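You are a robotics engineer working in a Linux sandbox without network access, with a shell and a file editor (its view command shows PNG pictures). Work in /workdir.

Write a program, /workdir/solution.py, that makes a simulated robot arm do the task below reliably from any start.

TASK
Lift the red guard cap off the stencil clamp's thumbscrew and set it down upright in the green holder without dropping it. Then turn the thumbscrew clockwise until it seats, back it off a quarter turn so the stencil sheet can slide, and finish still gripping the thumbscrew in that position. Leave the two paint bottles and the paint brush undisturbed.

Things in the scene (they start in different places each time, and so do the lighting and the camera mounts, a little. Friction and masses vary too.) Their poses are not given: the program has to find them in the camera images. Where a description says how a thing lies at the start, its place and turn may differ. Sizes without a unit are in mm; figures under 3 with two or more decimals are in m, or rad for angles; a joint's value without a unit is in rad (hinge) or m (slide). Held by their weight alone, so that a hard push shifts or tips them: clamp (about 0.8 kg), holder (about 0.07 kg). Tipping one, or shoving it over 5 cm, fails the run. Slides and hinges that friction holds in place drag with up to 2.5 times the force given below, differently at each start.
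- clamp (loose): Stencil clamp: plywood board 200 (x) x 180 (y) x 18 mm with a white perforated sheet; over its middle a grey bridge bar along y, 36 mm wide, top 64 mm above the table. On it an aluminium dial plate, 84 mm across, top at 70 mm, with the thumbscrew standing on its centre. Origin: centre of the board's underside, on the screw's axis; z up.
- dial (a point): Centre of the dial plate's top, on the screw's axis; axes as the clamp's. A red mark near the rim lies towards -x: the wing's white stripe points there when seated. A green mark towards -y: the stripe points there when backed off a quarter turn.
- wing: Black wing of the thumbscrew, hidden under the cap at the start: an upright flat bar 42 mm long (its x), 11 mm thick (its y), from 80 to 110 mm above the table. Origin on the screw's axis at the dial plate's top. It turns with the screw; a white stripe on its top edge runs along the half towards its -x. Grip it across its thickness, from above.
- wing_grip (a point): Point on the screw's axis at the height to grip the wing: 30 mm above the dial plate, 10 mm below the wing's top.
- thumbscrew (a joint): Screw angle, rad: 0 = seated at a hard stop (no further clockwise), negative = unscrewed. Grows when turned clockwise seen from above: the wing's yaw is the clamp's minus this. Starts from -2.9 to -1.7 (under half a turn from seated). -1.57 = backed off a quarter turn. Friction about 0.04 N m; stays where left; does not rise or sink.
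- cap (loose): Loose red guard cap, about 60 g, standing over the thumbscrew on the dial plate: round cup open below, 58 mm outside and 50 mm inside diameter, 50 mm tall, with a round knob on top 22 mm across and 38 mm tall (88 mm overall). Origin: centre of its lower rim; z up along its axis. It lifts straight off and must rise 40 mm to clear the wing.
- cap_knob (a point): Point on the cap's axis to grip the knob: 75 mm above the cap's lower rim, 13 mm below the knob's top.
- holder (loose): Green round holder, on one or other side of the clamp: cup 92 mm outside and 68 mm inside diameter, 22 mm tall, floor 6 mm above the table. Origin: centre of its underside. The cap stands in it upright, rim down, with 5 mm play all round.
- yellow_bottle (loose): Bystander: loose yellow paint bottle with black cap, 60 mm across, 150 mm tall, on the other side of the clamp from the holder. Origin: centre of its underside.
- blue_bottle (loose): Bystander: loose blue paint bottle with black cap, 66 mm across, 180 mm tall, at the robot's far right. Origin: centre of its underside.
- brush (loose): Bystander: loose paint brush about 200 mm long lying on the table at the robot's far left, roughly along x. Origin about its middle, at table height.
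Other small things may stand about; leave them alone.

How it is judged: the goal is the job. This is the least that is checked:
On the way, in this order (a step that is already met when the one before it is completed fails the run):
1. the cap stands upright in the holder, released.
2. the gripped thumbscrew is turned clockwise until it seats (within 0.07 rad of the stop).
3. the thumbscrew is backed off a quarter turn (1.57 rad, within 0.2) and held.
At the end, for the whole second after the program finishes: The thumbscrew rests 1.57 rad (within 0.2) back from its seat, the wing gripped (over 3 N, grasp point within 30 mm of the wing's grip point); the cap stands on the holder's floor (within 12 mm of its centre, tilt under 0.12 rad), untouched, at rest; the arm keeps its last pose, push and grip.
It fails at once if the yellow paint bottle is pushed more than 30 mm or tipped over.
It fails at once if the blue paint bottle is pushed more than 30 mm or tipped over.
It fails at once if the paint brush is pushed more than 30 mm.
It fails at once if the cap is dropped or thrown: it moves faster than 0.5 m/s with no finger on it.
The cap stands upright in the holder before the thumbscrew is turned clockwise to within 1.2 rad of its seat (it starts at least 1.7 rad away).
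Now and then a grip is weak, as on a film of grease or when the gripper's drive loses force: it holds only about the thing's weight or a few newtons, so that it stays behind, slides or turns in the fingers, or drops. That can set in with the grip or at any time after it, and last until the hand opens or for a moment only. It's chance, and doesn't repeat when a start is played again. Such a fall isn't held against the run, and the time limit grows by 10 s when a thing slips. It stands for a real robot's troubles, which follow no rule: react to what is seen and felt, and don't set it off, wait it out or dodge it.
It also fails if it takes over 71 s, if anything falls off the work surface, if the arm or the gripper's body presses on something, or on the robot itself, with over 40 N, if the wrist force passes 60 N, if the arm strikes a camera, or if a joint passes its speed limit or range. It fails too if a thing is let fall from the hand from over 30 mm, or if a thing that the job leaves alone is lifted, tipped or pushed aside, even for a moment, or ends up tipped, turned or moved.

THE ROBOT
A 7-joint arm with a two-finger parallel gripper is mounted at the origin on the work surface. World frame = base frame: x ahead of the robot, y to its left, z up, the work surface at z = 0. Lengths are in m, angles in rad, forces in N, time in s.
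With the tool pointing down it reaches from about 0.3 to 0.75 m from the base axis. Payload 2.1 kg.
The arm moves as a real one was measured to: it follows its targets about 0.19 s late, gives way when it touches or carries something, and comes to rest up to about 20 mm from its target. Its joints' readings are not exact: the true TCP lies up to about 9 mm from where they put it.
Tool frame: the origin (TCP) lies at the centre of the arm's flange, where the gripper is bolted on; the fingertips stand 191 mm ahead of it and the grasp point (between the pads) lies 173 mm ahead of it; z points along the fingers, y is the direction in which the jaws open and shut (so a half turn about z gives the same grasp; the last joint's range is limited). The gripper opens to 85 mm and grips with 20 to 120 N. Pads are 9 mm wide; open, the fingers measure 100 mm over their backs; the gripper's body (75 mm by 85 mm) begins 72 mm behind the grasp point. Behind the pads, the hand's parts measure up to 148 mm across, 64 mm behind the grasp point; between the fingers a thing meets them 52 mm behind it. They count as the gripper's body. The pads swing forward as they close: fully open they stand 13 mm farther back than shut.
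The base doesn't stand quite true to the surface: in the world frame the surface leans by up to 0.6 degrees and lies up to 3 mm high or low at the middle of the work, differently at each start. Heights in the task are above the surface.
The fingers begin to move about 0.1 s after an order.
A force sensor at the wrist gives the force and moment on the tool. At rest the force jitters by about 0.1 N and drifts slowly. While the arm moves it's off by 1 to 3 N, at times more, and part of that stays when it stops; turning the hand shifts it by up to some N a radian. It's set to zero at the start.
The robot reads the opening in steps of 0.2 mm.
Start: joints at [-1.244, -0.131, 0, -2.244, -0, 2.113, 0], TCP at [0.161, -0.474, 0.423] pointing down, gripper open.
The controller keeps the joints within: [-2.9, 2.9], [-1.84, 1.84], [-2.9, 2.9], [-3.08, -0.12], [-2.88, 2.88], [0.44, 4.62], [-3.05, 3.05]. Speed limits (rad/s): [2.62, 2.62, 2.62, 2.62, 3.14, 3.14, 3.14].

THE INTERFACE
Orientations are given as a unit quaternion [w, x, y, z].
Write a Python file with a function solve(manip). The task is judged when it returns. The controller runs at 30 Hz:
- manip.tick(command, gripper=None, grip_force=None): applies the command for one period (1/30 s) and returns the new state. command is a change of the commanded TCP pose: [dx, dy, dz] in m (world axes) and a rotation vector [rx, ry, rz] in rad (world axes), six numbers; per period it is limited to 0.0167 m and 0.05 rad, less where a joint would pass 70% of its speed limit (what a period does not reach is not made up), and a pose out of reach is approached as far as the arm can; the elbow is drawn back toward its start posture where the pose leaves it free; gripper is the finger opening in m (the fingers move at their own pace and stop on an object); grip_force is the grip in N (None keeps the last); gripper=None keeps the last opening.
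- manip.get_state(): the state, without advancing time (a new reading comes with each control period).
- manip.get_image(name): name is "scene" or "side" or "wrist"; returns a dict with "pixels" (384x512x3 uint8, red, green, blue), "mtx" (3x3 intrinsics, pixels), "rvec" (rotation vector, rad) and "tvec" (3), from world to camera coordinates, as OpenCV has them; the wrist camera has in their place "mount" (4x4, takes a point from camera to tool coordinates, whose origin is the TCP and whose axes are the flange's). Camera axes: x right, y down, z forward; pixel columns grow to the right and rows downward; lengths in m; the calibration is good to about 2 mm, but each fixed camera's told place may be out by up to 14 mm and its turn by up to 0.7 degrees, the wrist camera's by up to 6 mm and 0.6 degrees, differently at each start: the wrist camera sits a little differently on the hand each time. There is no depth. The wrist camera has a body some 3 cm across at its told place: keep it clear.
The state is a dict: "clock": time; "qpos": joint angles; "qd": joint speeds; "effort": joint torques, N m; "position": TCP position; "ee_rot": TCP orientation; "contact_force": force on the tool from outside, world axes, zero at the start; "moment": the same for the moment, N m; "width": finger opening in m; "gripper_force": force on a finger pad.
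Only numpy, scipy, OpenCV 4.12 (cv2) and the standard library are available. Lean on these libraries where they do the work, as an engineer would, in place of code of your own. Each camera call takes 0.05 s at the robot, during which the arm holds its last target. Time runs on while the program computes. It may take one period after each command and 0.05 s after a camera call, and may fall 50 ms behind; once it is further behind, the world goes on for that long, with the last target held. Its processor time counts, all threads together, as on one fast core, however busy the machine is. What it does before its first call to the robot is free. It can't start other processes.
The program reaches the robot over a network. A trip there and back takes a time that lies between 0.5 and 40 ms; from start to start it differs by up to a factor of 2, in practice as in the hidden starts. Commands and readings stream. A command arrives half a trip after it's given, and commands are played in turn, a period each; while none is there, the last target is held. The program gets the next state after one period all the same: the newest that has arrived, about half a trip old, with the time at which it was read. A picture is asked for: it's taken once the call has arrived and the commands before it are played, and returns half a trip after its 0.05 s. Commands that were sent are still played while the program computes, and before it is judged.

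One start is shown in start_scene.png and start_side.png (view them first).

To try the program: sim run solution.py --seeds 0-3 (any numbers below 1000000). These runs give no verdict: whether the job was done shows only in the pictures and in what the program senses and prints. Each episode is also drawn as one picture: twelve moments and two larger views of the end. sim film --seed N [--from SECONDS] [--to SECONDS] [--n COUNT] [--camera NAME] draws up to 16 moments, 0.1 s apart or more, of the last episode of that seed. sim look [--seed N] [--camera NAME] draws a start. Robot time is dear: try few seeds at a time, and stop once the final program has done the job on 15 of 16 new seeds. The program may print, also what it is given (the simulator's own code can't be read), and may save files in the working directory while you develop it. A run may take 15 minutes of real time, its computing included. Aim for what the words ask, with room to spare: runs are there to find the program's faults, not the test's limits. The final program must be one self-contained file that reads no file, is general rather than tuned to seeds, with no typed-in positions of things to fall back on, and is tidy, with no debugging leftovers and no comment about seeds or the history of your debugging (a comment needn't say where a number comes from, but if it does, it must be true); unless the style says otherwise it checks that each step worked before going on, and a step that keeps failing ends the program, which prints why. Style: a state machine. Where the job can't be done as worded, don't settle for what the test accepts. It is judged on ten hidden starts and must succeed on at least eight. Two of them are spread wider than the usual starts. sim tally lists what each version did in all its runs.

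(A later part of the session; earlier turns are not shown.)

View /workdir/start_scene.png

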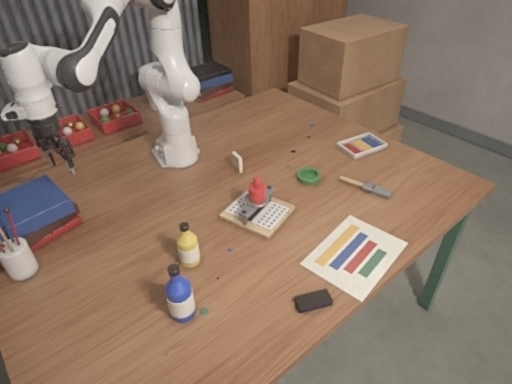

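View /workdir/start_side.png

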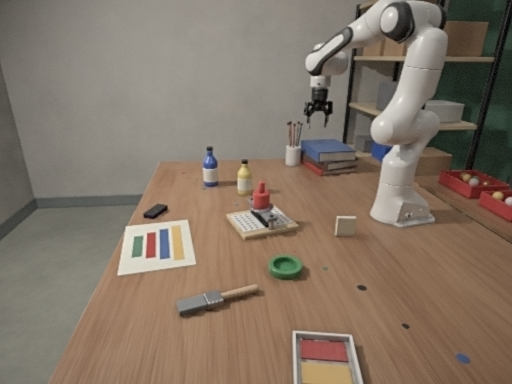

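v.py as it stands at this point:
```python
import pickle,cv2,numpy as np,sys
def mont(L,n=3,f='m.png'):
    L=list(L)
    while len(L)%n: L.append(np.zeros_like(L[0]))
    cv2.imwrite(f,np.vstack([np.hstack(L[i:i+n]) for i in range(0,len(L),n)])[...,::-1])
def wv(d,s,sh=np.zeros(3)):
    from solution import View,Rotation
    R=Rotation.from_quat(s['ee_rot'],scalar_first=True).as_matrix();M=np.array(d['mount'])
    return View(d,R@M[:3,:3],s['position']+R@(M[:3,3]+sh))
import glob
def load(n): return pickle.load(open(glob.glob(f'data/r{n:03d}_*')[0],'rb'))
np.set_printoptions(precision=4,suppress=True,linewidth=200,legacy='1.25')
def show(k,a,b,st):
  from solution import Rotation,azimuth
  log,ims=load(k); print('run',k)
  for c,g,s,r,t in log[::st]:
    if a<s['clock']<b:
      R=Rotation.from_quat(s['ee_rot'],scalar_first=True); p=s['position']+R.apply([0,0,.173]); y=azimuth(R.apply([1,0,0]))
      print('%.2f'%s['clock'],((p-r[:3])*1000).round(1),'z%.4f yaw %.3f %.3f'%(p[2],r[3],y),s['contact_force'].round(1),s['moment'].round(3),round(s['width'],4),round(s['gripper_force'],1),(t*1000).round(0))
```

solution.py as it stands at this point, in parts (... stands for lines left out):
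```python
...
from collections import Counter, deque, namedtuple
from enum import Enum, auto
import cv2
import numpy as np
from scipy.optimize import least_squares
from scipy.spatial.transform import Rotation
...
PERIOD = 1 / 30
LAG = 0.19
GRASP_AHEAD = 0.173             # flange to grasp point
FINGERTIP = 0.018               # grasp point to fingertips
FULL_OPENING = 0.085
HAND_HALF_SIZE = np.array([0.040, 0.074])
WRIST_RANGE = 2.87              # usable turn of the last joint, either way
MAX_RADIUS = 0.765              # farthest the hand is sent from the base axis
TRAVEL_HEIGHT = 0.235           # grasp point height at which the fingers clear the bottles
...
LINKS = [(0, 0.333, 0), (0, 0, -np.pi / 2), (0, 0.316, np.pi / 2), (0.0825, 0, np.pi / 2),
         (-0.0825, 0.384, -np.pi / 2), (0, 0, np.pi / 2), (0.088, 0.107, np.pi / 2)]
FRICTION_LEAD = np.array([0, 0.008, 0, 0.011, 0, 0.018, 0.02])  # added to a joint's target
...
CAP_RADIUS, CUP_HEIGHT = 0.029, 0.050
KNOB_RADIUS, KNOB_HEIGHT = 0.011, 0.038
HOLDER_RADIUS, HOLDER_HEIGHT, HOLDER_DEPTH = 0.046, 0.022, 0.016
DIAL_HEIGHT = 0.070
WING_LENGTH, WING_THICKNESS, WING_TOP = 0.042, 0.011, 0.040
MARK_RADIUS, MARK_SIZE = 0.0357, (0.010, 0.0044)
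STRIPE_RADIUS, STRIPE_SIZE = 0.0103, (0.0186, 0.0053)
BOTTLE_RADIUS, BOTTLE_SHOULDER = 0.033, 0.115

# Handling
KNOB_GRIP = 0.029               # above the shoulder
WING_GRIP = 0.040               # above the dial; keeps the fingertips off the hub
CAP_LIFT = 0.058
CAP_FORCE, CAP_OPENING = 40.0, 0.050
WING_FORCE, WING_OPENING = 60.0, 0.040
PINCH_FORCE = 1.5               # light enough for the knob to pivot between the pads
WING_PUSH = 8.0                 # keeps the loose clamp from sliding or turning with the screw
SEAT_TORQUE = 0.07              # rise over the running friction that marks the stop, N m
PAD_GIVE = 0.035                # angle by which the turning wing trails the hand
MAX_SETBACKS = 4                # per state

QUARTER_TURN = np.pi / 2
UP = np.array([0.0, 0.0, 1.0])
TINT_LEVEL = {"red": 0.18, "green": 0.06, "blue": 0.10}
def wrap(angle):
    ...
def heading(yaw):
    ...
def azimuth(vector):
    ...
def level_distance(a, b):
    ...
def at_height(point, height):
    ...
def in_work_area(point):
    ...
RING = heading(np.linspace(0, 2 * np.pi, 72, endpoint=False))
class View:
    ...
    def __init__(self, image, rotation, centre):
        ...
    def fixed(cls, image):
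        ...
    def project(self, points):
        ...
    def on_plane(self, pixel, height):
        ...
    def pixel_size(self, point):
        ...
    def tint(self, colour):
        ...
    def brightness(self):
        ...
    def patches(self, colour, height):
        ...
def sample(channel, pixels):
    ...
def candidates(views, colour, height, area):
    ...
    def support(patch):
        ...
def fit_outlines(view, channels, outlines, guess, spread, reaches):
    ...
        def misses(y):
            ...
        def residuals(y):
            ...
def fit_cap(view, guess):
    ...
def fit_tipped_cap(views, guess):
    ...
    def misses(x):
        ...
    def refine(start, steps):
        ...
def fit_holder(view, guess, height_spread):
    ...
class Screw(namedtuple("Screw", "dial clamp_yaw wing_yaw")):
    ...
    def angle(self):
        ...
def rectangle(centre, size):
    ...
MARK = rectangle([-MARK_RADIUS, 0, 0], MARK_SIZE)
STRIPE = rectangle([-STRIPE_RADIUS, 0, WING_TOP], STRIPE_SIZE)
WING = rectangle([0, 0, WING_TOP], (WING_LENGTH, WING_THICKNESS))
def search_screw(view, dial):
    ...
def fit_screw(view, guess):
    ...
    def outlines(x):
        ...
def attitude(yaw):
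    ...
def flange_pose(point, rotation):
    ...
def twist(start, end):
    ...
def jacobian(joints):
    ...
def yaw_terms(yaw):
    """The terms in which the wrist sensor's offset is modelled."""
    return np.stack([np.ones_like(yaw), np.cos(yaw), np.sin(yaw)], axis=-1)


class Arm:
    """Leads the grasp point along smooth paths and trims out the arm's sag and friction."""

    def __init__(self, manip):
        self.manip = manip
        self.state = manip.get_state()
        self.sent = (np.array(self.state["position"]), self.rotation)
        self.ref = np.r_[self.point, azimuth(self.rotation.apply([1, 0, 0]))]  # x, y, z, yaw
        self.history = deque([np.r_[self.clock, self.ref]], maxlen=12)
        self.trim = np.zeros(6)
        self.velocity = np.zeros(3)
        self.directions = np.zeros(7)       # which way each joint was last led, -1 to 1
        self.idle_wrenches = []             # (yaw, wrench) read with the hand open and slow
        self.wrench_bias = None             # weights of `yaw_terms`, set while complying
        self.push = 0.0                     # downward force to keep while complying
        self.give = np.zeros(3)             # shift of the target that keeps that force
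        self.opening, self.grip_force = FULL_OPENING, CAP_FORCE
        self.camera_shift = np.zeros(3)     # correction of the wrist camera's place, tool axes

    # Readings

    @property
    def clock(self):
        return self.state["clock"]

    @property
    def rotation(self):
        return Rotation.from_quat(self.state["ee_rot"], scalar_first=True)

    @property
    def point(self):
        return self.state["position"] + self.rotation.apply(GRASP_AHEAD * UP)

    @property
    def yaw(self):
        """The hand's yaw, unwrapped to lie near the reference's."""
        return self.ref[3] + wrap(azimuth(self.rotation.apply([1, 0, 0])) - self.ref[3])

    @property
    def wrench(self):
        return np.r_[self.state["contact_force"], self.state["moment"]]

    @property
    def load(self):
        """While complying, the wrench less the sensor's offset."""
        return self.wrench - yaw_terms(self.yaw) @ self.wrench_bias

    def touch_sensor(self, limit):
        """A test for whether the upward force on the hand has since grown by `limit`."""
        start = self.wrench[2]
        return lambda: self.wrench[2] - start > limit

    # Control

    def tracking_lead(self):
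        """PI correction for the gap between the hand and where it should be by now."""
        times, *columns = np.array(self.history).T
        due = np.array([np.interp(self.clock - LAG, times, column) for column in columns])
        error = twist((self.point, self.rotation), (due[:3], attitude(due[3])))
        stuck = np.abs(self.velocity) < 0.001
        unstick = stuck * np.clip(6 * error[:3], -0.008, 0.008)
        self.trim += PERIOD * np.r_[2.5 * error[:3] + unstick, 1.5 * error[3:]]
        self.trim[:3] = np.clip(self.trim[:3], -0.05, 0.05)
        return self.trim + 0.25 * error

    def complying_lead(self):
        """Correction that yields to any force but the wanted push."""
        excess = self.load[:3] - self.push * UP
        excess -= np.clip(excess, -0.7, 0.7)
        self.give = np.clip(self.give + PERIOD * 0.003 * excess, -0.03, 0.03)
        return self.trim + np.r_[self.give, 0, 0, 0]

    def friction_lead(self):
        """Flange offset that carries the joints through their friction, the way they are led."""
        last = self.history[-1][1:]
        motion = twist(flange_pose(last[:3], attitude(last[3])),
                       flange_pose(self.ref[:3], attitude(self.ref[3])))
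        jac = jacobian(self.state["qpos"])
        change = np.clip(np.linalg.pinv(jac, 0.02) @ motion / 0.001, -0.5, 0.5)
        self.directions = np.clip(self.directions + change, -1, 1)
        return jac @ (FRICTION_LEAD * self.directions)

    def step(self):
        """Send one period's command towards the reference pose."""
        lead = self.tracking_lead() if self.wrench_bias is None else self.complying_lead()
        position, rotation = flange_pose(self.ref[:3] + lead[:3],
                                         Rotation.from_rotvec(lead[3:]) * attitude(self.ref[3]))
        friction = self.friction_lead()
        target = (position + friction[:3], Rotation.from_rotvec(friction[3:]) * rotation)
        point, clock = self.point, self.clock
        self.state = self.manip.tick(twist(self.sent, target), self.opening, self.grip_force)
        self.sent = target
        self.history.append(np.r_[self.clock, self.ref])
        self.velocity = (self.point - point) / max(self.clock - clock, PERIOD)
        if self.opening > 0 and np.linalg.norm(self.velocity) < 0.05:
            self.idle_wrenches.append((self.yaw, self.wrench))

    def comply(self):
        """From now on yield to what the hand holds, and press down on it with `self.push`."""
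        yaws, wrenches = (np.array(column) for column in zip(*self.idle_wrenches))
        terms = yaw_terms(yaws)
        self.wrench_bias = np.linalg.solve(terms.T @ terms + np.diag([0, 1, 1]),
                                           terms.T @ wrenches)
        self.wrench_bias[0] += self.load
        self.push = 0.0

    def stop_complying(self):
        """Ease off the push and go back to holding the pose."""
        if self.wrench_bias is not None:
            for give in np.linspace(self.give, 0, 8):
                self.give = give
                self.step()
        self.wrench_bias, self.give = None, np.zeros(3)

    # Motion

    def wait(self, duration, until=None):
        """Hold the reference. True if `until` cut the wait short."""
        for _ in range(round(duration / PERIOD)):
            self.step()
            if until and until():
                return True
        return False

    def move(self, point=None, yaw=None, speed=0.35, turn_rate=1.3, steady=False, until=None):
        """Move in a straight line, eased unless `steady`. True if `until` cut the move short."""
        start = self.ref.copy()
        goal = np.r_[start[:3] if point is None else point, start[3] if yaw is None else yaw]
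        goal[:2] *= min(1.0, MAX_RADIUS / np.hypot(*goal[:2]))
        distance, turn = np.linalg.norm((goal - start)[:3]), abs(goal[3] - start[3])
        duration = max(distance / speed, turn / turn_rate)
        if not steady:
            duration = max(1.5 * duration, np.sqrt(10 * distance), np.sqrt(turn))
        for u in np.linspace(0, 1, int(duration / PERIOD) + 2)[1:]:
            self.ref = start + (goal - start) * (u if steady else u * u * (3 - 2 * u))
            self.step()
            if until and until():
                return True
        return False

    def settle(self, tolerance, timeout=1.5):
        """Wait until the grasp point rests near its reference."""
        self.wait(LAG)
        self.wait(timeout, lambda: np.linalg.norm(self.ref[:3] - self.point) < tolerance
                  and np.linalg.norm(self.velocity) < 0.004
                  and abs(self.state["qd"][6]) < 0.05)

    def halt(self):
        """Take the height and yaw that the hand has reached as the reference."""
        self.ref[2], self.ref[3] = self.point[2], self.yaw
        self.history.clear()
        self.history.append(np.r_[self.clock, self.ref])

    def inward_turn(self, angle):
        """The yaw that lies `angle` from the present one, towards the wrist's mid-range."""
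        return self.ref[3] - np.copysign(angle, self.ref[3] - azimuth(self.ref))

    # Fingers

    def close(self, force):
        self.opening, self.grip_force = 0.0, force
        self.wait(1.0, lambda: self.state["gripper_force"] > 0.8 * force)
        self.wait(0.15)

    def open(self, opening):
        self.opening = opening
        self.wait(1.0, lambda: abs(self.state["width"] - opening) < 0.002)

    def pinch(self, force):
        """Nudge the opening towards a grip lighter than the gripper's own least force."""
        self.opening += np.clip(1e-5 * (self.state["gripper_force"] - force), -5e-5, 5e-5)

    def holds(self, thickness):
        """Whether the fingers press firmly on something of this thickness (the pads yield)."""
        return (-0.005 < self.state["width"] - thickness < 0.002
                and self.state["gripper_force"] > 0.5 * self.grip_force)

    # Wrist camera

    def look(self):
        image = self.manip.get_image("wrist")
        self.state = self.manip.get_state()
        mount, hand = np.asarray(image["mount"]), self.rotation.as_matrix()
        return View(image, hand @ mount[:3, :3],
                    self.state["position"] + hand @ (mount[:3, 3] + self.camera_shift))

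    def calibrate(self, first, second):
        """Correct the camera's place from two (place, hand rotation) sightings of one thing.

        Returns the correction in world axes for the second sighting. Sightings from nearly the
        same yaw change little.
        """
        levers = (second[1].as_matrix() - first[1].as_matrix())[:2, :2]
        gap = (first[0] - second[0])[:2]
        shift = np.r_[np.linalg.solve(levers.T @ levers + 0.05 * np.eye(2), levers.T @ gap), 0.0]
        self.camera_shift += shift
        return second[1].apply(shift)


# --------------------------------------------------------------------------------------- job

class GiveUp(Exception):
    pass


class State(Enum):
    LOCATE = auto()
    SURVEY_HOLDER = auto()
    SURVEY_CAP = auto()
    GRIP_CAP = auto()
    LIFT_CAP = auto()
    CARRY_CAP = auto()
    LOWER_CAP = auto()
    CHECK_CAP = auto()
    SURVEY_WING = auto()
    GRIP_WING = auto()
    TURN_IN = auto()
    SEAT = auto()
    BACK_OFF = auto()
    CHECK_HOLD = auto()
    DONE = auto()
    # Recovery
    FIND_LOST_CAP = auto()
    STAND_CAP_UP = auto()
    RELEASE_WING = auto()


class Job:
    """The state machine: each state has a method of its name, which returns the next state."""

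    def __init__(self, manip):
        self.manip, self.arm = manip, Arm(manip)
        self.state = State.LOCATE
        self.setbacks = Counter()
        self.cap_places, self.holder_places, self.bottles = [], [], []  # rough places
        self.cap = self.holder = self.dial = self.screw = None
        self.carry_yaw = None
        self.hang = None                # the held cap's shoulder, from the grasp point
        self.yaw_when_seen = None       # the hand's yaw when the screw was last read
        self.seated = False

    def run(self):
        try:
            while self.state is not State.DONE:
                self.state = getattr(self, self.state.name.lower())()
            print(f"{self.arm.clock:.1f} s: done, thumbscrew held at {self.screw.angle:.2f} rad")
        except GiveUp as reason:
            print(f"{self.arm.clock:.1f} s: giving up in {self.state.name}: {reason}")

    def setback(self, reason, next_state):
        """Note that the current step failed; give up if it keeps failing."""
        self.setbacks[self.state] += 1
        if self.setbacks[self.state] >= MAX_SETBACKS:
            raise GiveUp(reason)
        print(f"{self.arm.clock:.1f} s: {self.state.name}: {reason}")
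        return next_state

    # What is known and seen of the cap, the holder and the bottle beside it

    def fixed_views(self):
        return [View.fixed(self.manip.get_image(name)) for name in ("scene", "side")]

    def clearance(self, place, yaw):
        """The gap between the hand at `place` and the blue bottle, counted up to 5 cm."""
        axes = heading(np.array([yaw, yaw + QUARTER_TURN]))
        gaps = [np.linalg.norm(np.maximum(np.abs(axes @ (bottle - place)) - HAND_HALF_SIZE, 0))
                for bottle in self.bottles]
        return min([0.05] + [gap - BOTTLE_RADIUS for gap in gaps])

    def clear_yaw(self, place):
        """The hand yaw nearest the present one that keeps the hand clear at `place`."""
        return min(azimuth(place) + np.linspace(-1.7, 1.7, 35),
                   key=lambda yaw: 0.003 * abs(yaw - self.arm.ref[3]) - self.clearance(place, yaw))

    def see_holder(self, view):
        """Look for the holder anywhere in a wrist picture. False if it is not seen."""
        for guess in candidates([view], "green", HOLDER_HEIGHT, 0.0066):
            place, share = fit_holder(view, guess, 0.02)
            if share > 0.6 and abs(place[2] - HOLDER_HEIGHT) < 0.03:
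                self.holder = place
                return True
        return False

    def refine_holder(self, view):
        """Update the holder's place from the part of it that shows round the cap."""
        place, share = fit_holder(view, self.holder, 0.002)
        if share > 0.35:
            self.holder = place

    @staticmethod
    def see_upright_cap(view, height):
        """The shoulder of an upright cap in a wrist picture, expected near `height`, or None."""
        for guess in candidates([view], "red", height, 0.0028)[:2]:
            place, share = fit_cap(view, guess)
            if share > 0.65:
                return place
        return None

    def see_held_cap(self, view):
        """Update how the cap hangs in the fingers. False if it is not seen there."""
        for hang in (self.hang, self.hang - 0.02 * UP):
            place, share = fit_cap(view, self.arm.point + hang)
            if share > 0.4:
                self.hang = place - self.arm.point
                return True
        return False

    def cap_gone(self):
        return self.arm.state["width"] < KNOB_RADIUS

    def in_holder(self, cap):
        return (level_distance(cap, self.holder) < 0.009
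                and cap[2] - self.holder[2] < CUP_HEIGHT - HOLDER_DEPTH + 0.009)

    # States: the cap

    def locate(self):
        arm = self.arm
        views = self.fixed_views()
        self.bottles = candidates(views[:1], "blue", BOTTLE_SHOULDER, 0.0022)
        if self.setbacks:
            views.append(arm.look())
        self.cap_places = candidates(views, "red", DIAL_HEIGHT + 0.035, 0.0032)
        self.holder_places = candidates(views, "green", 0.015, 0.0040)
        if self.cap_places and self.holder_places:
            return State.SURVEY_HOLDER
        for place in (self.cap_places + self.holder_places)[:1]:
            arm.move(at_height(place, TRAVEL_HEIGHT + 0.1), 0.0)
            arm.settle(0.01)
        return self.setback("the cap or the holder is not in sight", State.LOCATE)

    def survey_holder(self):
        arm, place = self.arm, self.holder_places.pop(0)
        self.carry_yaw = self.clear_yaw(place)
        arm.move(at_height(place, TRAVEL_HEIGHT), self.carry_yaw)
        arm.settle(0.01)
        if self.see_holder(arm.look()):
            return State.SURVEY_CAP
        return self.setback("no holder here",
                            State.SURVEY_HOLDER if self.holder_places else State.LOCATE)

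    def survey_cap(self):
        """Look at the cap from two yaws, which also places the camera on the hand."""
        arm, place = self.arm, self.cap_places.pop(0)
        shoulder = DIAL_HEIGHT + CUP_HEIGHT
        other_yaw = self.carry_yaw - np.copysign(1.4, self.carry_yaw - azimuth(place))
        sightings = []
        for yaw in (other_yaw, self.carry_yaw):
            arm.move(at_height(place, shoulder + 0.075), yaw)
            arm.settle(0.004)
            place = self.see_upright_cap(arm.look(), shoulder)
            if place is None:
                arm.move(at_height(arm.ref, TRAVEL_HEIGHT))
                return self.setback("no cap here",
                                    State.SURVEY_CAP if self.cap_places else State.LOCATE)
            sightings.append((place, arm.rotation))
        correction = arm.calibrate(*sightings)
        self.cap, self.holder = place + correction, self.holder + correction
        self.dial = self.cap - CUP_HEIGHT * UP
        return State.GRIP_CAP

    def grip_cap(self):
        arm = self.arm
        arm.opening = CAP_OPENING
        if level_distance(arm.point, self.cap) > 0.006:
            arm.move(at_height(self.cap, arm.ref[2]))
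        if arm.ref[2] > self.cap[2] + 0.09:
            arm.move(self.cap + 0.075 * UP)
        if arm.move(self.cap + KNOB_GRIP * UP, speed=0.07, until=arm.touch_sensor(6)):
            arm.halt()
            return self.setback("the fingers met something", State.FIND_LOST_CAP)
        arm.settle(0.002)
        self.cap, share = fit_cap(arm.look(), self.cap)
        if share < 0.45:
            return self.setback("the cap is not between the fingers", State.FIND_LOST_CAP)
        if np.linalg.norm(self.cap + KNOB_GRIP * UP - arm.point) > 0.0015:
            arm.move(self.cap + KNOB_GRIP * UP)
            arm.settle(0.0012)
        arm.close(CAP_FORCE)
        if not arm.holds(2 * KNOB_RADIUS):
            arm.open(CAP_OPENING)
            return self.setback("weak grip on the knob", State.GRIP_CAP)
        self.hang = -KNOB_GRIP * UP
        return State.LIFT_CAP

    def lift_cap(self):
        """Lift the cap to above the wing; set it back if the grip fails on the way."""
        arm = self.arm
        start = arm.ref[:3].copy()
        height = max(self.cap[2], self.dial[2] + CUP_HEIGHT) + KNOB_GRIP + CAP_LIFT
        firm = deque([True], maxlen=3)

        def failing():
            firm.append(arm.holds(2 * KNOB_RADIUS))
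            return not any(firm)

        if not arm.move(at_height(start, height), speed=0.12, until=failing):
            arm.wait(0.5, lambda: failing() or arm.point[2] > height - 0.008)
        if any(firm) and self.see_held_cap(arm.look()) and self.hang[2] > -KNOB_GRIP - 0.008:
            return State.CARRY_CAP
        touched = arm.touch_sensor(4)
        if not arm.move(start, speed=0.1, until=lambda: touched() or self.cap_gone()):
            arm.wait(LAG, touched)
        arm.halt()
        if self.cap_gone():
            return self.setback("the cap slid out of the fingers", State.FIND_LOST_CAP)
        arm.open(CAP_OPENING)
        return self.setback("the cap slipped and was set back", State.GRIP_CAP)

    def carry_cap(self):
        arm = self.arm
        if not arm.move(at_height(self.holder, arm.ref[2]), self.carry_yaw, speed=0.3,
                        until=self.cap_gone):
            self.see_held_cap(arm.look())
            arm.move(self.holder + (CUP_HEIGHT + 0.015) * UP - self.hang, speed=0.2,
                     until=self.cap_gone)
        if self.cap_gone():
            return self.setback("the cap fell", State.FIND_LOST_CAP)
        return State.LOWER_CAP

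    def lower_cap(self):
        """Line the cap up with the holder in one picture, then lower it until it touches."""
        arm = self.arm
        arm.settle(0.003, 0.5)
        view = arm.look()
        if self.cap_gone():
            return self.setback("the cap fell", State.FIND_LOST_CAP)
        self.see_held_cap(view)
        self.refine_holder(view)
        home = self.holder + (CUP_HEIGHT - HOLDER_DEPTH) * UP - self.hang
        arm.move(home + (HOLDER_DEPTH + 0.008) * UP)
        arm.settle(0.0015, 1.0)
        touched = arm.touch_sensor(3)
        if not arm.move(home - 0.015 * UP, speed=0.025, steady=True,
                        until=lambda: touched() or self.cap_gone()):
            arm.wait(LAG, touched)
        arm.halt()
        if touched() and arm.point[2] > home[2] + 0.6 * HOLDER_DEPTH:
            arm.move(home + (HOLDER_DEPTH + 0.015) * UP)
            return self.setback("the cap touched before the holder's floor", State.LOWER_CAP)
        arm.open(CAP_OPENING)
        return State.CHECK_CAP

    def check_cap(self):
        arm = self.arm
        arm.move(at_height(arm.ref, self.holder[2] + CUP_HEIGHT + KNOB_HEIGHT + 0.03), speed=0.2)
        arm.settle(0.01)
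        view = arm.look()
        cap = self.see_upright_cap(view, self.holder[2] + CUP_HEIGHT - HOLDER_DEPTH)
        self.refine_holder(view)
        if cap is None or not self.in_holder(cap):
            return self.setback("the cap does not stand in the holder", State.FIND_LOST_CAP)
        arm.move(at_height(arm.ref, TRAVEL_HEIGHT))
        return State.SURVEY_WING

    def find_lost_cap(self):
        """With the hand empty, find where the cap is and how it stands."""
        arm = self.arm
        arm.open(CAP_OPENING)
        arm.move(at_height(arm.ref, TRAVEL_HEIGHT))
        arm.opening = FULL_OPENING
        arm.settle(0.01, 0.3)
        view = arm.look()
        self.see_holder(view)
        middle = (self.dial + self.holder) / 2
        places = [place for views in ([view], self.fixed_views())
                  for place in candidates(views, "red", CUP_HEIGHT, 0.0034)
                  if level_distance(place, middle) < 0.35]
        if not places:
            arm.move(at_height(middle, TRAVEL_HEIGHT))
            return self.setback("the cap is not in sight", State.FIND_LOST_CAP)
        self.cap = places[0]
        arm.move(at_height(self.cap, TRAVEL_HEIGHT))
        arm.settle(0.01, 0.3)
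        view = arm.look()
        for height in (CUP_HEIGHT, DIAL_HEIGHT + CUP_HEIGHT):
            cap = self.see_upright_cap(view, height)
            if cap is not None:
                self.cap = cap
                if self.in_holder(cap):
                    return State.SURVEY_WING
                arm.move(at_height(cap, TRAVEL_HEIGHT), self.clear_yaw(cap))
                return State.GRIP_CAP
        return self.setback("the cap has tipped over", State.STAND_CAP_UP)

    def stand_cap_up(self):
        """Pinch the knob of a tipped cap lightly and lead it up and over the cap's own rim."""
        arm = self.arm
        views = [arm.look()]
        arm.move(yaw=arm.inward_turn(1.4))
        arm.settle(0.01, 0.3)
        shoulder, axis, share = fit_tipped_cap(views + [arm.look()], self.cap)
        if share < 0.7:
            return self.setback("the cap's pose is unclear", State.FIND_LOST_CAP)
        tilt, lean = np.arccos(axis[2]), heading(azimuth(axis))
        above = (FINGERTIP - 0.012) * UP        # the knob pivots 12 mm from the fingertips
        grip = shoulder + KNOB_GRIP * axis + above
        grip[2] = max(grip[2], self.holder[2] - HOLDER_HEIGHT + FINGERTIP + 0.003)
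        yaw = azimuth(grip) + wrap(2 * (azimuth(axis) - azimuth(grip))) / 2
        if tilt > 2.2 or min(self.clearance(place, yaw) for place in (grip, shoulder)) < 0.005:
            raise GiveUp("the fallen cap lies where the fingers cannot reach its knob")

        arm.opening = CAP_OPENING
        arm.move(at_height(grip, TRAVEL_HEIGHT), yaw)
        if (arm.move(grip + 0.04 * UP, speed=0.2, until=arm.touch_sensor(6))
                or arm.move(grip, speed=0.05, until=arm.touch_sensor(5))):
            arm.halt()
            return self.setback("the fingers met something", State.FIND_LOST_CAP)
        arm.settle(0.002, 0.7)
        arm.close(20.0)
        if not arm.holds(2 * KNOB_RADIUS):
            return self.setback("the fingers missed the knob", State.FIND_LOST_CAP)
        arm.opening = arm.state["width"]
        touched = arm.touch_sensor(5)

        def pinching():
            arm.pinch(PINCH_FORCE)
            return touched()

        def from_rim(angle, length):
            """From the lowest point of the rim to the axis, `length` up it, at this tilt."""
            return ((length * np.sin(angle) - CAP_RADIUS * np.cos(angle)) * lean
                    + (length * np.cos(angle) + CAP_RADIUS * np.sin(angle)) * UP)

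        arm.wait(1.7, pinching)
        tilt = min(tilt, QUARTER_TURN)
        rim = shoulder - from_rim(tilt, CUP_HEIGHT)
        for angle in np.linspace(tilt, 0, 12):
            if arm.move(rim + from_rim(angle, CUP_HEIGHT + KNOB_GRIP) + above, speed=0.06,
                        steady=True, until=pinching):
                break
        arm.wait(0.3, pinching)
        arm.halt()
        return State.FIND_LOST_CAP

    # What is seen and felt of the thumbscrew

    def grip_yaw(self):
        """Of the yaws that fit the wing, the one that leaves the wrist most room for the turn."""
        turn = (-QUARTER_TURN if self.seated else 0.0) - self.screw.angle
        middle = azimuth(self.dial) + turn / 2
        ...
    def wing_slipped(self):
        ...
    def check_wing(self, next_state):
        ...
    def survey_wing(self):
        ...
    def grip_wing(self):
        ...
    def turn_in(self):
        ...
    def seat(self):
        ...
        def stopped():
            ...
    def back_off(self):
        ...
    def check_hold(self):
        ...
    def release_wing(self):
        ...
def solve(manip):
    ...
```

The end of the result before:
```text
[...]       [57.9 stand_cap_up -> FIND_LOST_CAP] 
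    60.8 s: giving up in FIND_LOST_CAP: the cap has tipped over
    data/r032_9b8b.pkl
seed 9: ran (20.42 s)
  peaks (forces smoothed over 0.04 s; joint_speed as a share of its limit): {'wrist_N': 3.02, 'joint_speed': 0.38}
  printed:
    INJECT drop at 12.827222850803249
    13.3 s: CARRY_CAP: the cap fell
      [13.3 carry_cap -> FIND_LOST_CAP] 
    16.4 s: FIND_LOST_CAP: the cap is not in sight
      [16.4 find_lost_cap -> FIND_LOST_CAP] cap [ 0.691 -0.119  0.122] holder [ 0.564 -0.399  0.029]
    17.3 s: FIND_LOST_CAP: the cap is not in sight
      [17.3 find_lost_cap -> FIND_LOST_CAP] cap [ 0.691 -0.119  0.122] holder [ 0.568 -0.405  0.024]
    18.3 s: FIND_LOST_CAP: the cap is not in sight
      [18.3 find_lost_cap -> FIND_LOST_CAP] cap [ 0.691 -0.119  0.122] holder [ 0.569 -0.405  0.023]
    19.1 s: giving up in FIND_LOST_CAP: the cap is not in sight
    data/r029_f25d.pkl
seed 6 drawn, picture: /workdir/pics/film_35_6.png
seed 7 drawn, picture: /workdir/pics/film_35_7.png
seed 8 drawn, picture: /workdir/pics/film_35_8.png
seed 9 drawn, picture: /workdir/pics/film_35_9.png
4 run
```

```bash
cd /workdir; python3 -c "
from v import *
show(30,22,27,4);show(31,26.5,29.5,5)
"; sim film --seed 6 --from 24 --to 27 --n 12 --camera scene
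```

```text
run 30
22.02 [-0.4 -0.2  0.2] z0.0426 yaw 0.936 0.938 [-5.7 -4.4  0.5] [-0.19   0.283 -0.215] 0.0204 21.0 [  8.  -5.   7. -25.  -8.   9.]
22.16 [-0.4 -0.2  0.2] z0.0427 yaw 0.936 0.938 [-5.8 -4.4  0.5] [-0.196  0.301 -0.217] 0.0204 21.0 [  8.  -5.   7. -25.  -8.   8.]
22.29 [-0.4 -0.2  0.2] z0.0427 yaw 0.936 0.938 [-5.6 -4.4  0.5] [-0.209  0.298 -0.213] 0.0204 21.0 [  9.  -5.   6. -25.  -8.   8.]
22.43 [-0.3 -0.1  0.2] z0.0426 yaw 0.936 0.938 [-5.5 -4.5  0.3] [-0.212  0.281 -0.225] 0.0207 16.3 [  9.  -5.   6. -25.  -8.   8.]
22.56 [-0.2  0.1  0.2] z0.0427 yaw 0.936 0.937 [-5.6 -4.4  0.3] [-0.214  0.287 -0.224] 0.0208 13.5 [  9.  -5.   6. -24.  -8.   8.]
22.69 [-0.2  0.2  0.2] z0.0427 yaw 0.936 0.937 [-5.5 -4.3  0.2] [-0.195  0.268 -0.224] 0.0211 10.8 [  9.  -5.   6. -24.  -8.   8.]
22.82 [-0.2  0.2  0.1] z0.0426 yaw 0.936 0.938 [-5.6 -4.4  0.4] [-0.2    0.264 -0.23 ] 0.0213 8.3 [  9.  -5.   6. -24.  -8.   7.]
22.96 [-0.3  0.1 -0. ] z0.0424 yaw 0.936 0.937 [-5.6 -4.3  0.2] [-0.187  0.278 -0.219] 0.0214 6.1 [ 10.  -5.   6. -24.  -8.   7.]
23.09 [-0.3  0.  -0.1] z0.0424 yaw 0.936 0.937 [-5.6 -4.6  0.4] [-0.182  0.272 -0.229] 0.0216 4.2 [ 10.  -5.   6. -23.  -8.   7.]
23.23 [-0.4  0.  -0.1] z0.0423 yaw 0.936 0.937 [-5.6 -4.4  0.6] [-0.192  0.275 -0.227] 0.0217 3.0 [ 10.  -5.   6. -23.  -8.   7.]
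23.36 [-0.4  0.  -0.1] z0.0423 yaw 0.936 0.937 [-5.6 -4.5  0.4] [-0.202  0.273 -0.215] 0.0219 2.5 [ 11.  -5.   6. -22.  -8.   7.]
23.49 [-0.3 -0.  -0.1] z0.0423 yaw 0.936 0.937 [-5.7 -4.5  0.3] [-0.193  0.289 -0.222] 0.0219 2.1 [ 11.  -5.   6. -22.  -8.   6.]
23.62 [-0.3  0.  -0. ] z0.0424 yaw 0.936 0.937 [-5.7 -4.6  0.4] [-0.19   0.302 -0.224] 0.0219 2.0 [ 11.  -5.   6. -22.  -8.   6.]
23.76 [-0.1  0.1  0. ] z0.0425 yaw 0.936 0.938 [-5.7 -4.5  0.4] [-0.175  0.314 -0.217] 0.0219 1.9 [ 11.  -5.   6. -21.  -8.   6.]
23.89 [-0.5 -0.7 -1.6] z0.0425 yaw 0.936 0.938 [-5.6 -4.4  0.3] [-0.151  0.304 -0.214] 0.0219 1.8 [ 11.  -5.   6. -21.  -8.   6.]
24.02 [-1.  -3.8 -7.5] z0.0435 yaw 0.936 0.938 [-5.5 -3.9 -1.4] [-0.142  0.362 -0.21 ] 0.022 1.7 [ 11.  -5.   6. -20.  -8.   5.]
24.16 [ 5.5 -8.4 -7.2] z0.0503 yaw 0.936 0.938 [-5.2 -4.8  0.1] [-0.168  0.247 -0.226] 0.022 1.6 [ 10.  -4.   5. -19.  -7.   5.]
24.29 [  8.4 -10.2  -6.5] z0.0571 yaw 0.936 0.938 [-4.7 -4.8 -0.3] [-0.176  0.233 -0.216] 0.022 1.3 [  6.  -3.   5. -18.  -3.   5.]
24.43 [ 6.1 -9.9 -6.7] z0.0626 yaw 0.936 0.938 [-5.4 -4.4 -0.8] [-0.177  0.243 -0.231] 0.022 0.9 [  2.  -1.   4. -16.   0.   4.]
24.56 [ 3.1 -9.5 -6.2] z0.0681 yaw 0.936 0.938 [-5.8 -4.2 -0. ] [-0.168  0.279 -0.227] 0.0219 0.3 [ -1.  -0.   4. -15.   3.   4.]
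24.69 [ 0.3 -9.3 -5.5] z0.0735 yaw 0.936 0.937 [-5.7 -4.5 -0.4] [-0.188  0.256 -0.236] 0.0219 0.5 [ -3.   1.   3. -13.   5.   4.]
24.82 [-2.5 -9.2 -4.7] z0.0782 yaw 0.936 0.937 [-5.7 -4.7  0.1] [-0.194  0.241 -0.236] 0.0219 0.9 [ -5.   1.   3. -12.   6.   4.]
24.96 [-5.4 -8.9 -4.3] z0.0820 yaw 0.936 0.937 [-4.8 -4.6 -0.3] [-0.186  0.241 -0.215] 0.0219 1.1 [ -5.   2.   2. -11.   8.   4.]
25.09 [-7.9 -8.6 -4. ] z0.0850 yaw 0.936 0.937 [-4.8 -3.9 -0.2] [-0.19   0.265 -0.217] 0.0219 1.2 [ -5.   2.   2. -10.   9.   4.]
25.23 [-9.6 -8.2 -3.6] z0.0875 yaw 0.936 0.936 [-4.9 -4.6  0.2] [-0.209  0.22  -0.226] 0.0219 1.3 [ -4.   2.   2. -10.  10.   4.]
25.36 [-13.2  -7.3  -4. ] z0.0883 yaw 0.936 0.936 [-5.9 -4.3  0. ] [-0.179  0.267 -0.216] 0.0219 1.4 [-3.  2.  3. -9.  9.  4.]
25.49 [-14.3  -6.8  -2.8] z0.0902 yaw 0.936 0.937 [-5.7 -5.  -0.1] [-0.184  0.294 -0.226] 0.0219 1.4 [-0.  1.  3. -9.  8.  4.]
25.62 [-12.7  -7.2  -0.1] z0.0929 yaw 0.936 0.936 [-6.2 -4.7 -0.4] [-0.179  0.276 -0.211] 0.0219 1.4 [  2.   1.   4. -10.   6.   4.]
25.76 [-10.4  -7.7   2. ] z0.0942 yaw 0.936 0.936 [-5.5 -4.5  0.2] [-0.198  0.269 -0.215] 0.0217 1.5 [  4.   0.   4. -10.   6.   4.]
25.89 [-8.6 -8.2  2.8] z0.0935 yaw 0.936 0.936 [-5.7 -4.7  1. ] [-0.21   0.289 -0.216] 0.0217 1.5 [  5.  -0.   3. -10.   5.   4.]
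26.02 [-7.4 -8.4  3.4] z0.0920 yaw 0.936 0.936 [-5.6 -4.7  1.2] [-0.207  0.283 -0.221] 0.0217 1.5 [  6.  -0.   3. -10.   5.   4.]
26.16 [-3.5 -4.1  1.8] z0.0899 yaw 0.936 0.935 [-5.4 -5.1  0.2] [-0.195  0.258 -0.215] 0.0217 1.5 [  6.  -0.   3. -11.   4.   4.]
26.29 [-0.3  0.3 -0.5] z0.0876 yaw 0.936 0.936 [-5.2 -4.3  0.2] [-0.173  0.249 -0.22 ] 0.0217 1.5 [  6.  -0.   3. -11.   4.   4.]
26.43 [ 0.7  1.1 -0.4] z0.0864 yaw 0.936 0.936 [-5.5 -4.4  0. ] [-0.186  0.275 -0.219] 0.0217 1.5 [  6.  -0.   3. -11.   4.   4.]
26.56 [ 0.7  1.2 -0.8] z0.0859 yaw 0.936 0.936 [-5.5 -4.6  0.2] [-0.173  0.248 -0.228] 0.0352 0.0 [  6.  -1.   3. -12.   3.   4.]
26.69 [ 0.6  1.3 -1.3] z0.0858 yaw 0.936 0.937 [-5.2 -4.2  0.2] [-0.164  0.23  -0.216] 0.05 0.0 [  5.  -2.   4. -12.   2.   4.]
26.82 [ 1.2  1.  -7.9] z0.0863 yaw 0.936 0.936 [-5.8 -4.4  0. ] [-0.16   0.287 -0.228] 0.05 0.0 [  5.  -3.   4. -13.   2.   4.]
26.96 [  5.9   0.2 -17.6] z0.0912 yaw 0.936 0.936 [-4.7 -3.9 -1.1] [-0.157  0.221 -0.218] 0.05 0.0 [  4.  -3.   4. -13.   2.   4.]
run 31
26.54 [ 0.7 -0.3 -2.5] z0.0393 yaw -0.583 -0.589 [-1.   0.9  0.5] [ 0.027 -0.032  0.006] 0.0219 1.6 [ 2.  3.  6. 20.  2. 27.]
26.71 [  3.7  -2.3 -10.1] z0.0395 yaw -0.583 -0.589 [-1.6  1.1  0. ] [0.087 0.075 0.019] 0.0219 1.5 [ 1.  3.  6. 20.  3. 28.]
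26.88 [  7.2  -4.3 -14. ] z0.0429 yaw -0.583 -0.588 [-0.8  0.7 -0.5] [0.047 0.018 0.008] 0.0219 1.5 [ 0.  4.  7. 20.  3. 30.]
27.04 [  8.9  -3.8 -11.8] z0.0521 yaw -0.583 -0.582 [-1.1  0.7 -1.3] [0.024 0.014 0.023] 0.0219 1.5 [-2.  4. 10. 20.  3. 31.]
27.21 [ 8.5 -2.4 -7.4] z0.0630 yaw -0.583 -0.572 [-0.2  0.4 -0.6] [0.055 0.009 0.009] 0.0219 1.3 [-3.  4. 11. 20.  3. 29.]
27.38 [ 7.6 -2.9 -5.1] z0.0710 yaw -0.583 -0.563 [-0.9  1.  -0.8] [ 0.062 -0.007  0.01 ] 0.0219 1.0 [-4.  4. 10. 19.  4. 26.]
27.54 [ 7.4 -4.6 -5.2] z0.0759 yaw -0.583 -0.561 [-1.   0.8 -0.5] [ 0.042 -0.009  0.008] 0.0219 1.1 [-5.  3. 10. 19.  4. 20.]
27.71 [ 7.4 -5.3 -5.6] z0.0800 yaw -0.583 -0.565 [-0.7  0.8 -0. ] [ 0.036 -0.005  0.02 ] 0.0219 1.3 [-5.  4. 10. 18.  4. 15.]
27.88 [ 7.4 -4.9 -4.7] z0.0845 yaw -0.583 -0.570 [-0.9  0.7  0.2] [ 0.024 -0.008  0.016] 0.0219 1.4 [-5.  4. 10. 18.  4. 11.]
28.04 [ 7.4 -4.5 -3.1] z0.0888 yaw -0.583 -0.573 [-0.9  1.2 -0.3] [ 0.031 -0.003  0.01 ] 0.0219 1.5 [-5.  4. 10. 17.  3.  8.]
28.21 [ 7.6 -4.7 -1.9] z0.0920 yaw -0.583 -0.576 [-1.1  1.2  0.2] [ 0.024 -0.017  0.011] 0.0219 1.6 [-5.  3. 10. 17.  3.  6.]
28.38 [ 8.8 -4.2  0.1] z0.0952 yaw -0.583 -0.578 [-0.7  1.  -0.8] [0.029 0.03  0.017] 0.0219 1.6 [-5.  3. 10. 16.  3.  4.]
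28.54 [10.2 -2.8  3.2] z0.0984 yaw -0.583 -0.580 [-1.6  0.9 -0.4] [ 0.056 -0.002  0.014] 0.0219 1.7 [-5.  2.  9. 14.  3.  3.]
28.71 [ 9.5 -3.1  3.7] z0.0982 yaw -0.583 -0.581 [-1.   0.3  0.5] [ 0.009 -0.004  0.014] 0.0219 1.9 [-6.  1.  7. 13.  3.  2.]
28.88 [ 9.1 -3.4  4.7] z0.0978 yaw -0.583 -0.582 [-1.4  1.2  1.6] [0.072 0.003 0.014] 0.0219 2.0 [-7.  1.  5. 11.  3.  2.]
29.04 [ 8.1 -3.5  5.4] z0.0961 yaw -0.583 -0.583 [-0.7  1.3  2.1] [0.14  0.073 0.007] 0.0219 1.9 [-7. -0.  4.  9.  4.  2.]
29.21 [ 1.4 -0.   2.5] z0.0928 yaw -0.583 -0.583 [-1.3  2.1  1. ] [0.16  0.123 0.016] 0.0219 1.6 [-7. -1.  3.  7.  4.  2.]
29.38 [-1.2  1.   1.3] z0.0915 yaw -0.583 -0.584 [-1.1  0.6  2.9] [0.028 0.142 0.013] 0.0219 2.7 [-7. -1.  2.  5.  3.  2.]
picture: /workdir/pics/part_1_6.png
```

View /workdir/pics/part_1_6.png

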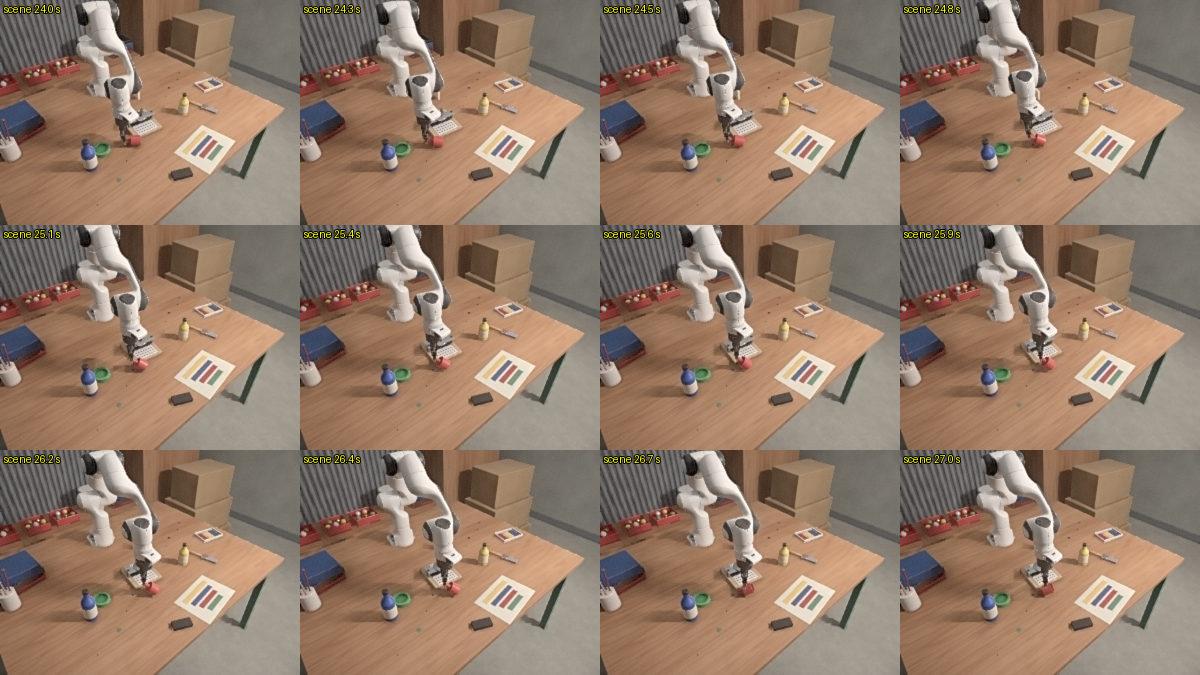

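```bash
cd /workdir; python3 - <<'E'
s=open('solution.py').read()
def rep(a,b,n=1):
    global s
    assert s.count(a)==n,(a,s.count(a)); s=s.replace(a,b)
def between(a,b,new):
    global s
    i=s.index(a); j=s.index(b,i) if b else len(s); s=s[:i]+new+s[j:]
rep("PINCH_FORCE = 1.5 ","PINCH_FORCE = 0.5 ")
rep("np.clip(1e-5 * (self","np.clip(2e-5 * (self")
rep("and lead it up and over the cap's own rim.","and raise it, so the cup swings under it.")
rep("        tilt, lean = np.arccos(axis[2]), heading(azimuth(axis))\n","")
rep("if tilt > 2.2 or","if axis[2] < -0.6 or")
between("        touched = arm.touch_sensor(5)\n\n        def pinching","    # What is seen and felt",'''
        def pinching():
            arm.pinch(PINCH_FORCE)
            return False

        arm.wait(2.5, lambda: pinching() or arm.state["gripper_force"] < 2 * PINCH_FORCE)
        sine = np.hypot(*axis[:2])
        ground = shoulder[2] - CUP_HEIGHT * max(axis[2], 0) - CAP_RADIUS * sine
        standing = at_height(shoulder - 0.015 * axis, ground + CUP_HEIGHT + KNOB_GRIP) + above
        arm.move(standing + 0.014 * UP, speed=0.05, steady=True, until=pinching)
        arm.wait(0.6, pinching)
        touched = arm.touch_sensor(2)
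        arm.move(standing + 0.003 * UP, speed=0.03, until=lambda: pinching() or touched())
        arm.halt()
        return State.FIND_LOST_CAP

''')
open('solution.py','w').write(s)
E
(cat solution.py inj.py trace.py.txt rec.py; echo "DROP=(0.2,1.8)") > dev.py; sim run dev.py --seeds 6,8,10,12
```

```text
seed 6: ran (58.2 s, 0.46 s of it while the program computed)
  peaks (forces smoothed over 0.04 s; joint_speed as a share of its limit): {'wrist_N': 3.1, 'joint_speed': 0.43}
  printed:
    INJECT drop at 12.27576317649243
    12.8 s: CARRY_CAP: the cap fell
      [12.8 carry_cap -> FIND_LOST_CAP] 
    15.9 s: FIND_LOST_CAP: the cap has tipped over
      [15.9 find_lost_cap -> STAND_CAP_UP] cap [ 0.556 -0.162  0.05 ] holder [ 0.49  -0.325  0.032]
      tipped (array([ 0.55639709, -0.1779374 ,  0.03482711]), array([-0.59177567, -0.80417569,  0.05570463]), np.float64(0.9647887323943662))
      [26.1 stand_cap_up -> FIND_LOST_CAP] 
    29.0 s: FIND_LOST_CAP: the cap has tipped over
      [29.0 find_lost_cap -> STAND_CAP_UP] cap [ 0.582 -0.16   0.05 ] holder [ 0.49  -0.325  0.032]
      tipped (array([ 0.57467496, -0.17224266,  0.03248554]), array([-0.60576715, -0.79439239,  0.04457442]), np.float64(0.9939024390243902))
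      [39.9 stand_cap_up -> FIND_LOST_CAP] 
    42.8 s: FIND_LOST_CAP: the cap has tipped over
      [42.8 find_lost_cap -> STAND_CAP_UP] cap [ 0.603 -0.156  0.05 ] holder [ 0.49  -0.325  0.032]
      tipped (array([ 0.59614708, -0.16762932,  0.03138621]), array([-0.58573333, -0.80835511,  0.05897867]), np.float64(0.9815950920245399))
      [53.9 stand_cap_up -> FIND_LOST_CAP] 
    56.8 s: giving up in FIND_LOST_CAP: the cap has tipped over
    data/r034_eacb.pkl
seed 8: ran (58.6 s, 0.46 s of it while the program computed)
  peaks (forces smoothed over 0.04 s; joint_speed as a share of its limit): {'wrist_N': 5.07, 'joint_speed': 0.43}
  printed:
    INJECT drop at 11.754066194184636
    12.3 s: CARRY_CAP: the cap fell
      [12.3 carry_cap -> FIND_LOST_CAP] 
    15.0 s: FIND_LOST_CAP: the cap has tipped over
      [15.0 find_lost_cap -> STAND_CAP_UP] cap [ 0.525 -0.163  0.05 ] holder [ 0.531 -0.301  0.027]
      tipped (array([ 0.52608673, -0.15058875,  0.02610219]), array([-0.11698128,  0.99209812, -0.04535093]), np.float64(0.9631901840490797))
      [26.4 stand_cap_up -> FIND_LOST_CAP] 
    29.4 s: FIND_LOST_CAP: the cap has tipped over
      [29.4 find_lost_cap -> STAND_CAP_UP] cap [ 0.548 -0.177  0.05 ] holder [ 0.53  -0.301  0.028]
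      tipped (array([ 0.54999803, -0.16437264,  0.0285501 ]), array([-0.07014232,  0.99568147, -0.06081493]), np.float64(0.9757575757575757))
      [40.3 stand_cap_up -> FIND_LOST_CAP] 
    43.2 s: FIND_LOST_CAP: the cap has tipped over
      [43.2 find_lost_cap -> STAND_CAP_UP] cap [ 0.557 -0.191  0.05 ] holder [ 0.529 -0.3    0.029]
      tipped (array([ 0.55638501, -0.17751115,  0.03024396]), array([-0.07286108,  0.99528948, -0.06395402]), np.float64(0.9939393939393939))
      [54.2 stand_cap_up -> FIND_LOST_CAP] 
    57.2 s: giving up in FIND_LOST_CAP: the cap has tipped over
    data/r035_9b8b.pkl
seed 10: ran (63.29 s, 0.12 s of it while the program computed)
  peaks (forces smoothed over 0.04 s; joint_speed as a share of its limit): {'wrist_N': 8.63, 'joint_speed': 0.41}
  printed:
    INJECT drop at 12.118816137560636
    12.6 s: CARRY_CAP: the cap fell
      [12.6 carry_cap -> FIND_LOST_CAP] 
    15.6 s: FIND_LOST_CAP: the cap has tipped over
      [15.6 find_lost_cap -> STAND_CAP_UP] cap [ 0.48  -0.134  0.05 ] holder [ 0.466 -0.233  0.022]
      tipped (array([ 0.49071823, -0.12063562,  0.02665435]), array([ 0.47737009,  0.87869768, -0.002862  ]), np.float64(0.9779411764705882))
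      [25.9 stand_cap_up -> FIND_LOST_CAP] 
      [29.2 find_lost_cap -> GRIP_CAP] cap [ 0.475 -0.151  0.05 ] holder [ 0.47  -0.234  0.026]
      [41.9 lower_cap -> CHECK_CAP] cap-holder [ 0.0009 -0.0007  0.0304]
      [54.2 grip_wing -> TURN_IN] angle -2.291 clamp -0.400 dial [0.5605 0.0156 0.0681]
      [57.4 turn_in -> SEAT] angle -0.096 clamp -0.385 dial [0.5604 0.017  0.0682]
      [58.6 seat -> BACK_OFF] angle 0.013 clamp -0.383 dial [0.5605 0.0173 0.0683]
      [61.8 back_off -> CHECK_HOLD] angle -1.565 clamp -0.396 dial [0.5604 0.0163 0.0684]
    62.0 s: done, thumbscrew held at -1.56 rad
    data/r036_37f9.pkl
seed 12: ran (20.17 s, 0.19 s of it while the program computed)
  peaks (forces smoothed over 0.04 s; joint_speed as a share of its limit): {'wrist_N': 4.13, 'joint_speed': 0.41}
  printed:
    INJECT drop at 12.815135668779162
    13.3 s: CARRY_CAP: the cap fell
      [13.3 carry_cap -> FIND_LOST_CAP] 
    16.4 s: FIND_LOST_CAP: the cap has tipped over
      [16.4 find_lost_cap -> STAND_CAP_UP] cap [ 0.601 -0.365  0.05 ] holder [ 0.511 -0.358  0.036]
      tipped (array([ 0.59256585, -0.3799938 ,  0.03426413]), array([-0.90309451, -0.42923928, -0.01318877]), np.float64(0.8012422360248447))
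    18.7 s: giving up in STAND_CAP_UP: the fallen cap lies where the fingers cannot reach its knob
    data/r033_74d5.pkl
seed 6 drawn, picture: /workdir/pics/film_39_6.png
seed 8 drawn, picture: /workdir/pics/film_39_8.png
seed 10 drawn, picture: /workdir/pics/film_39_10.png
seed 12 drawn, picture: /workdir/pics/film_39_12.png
4 run
```

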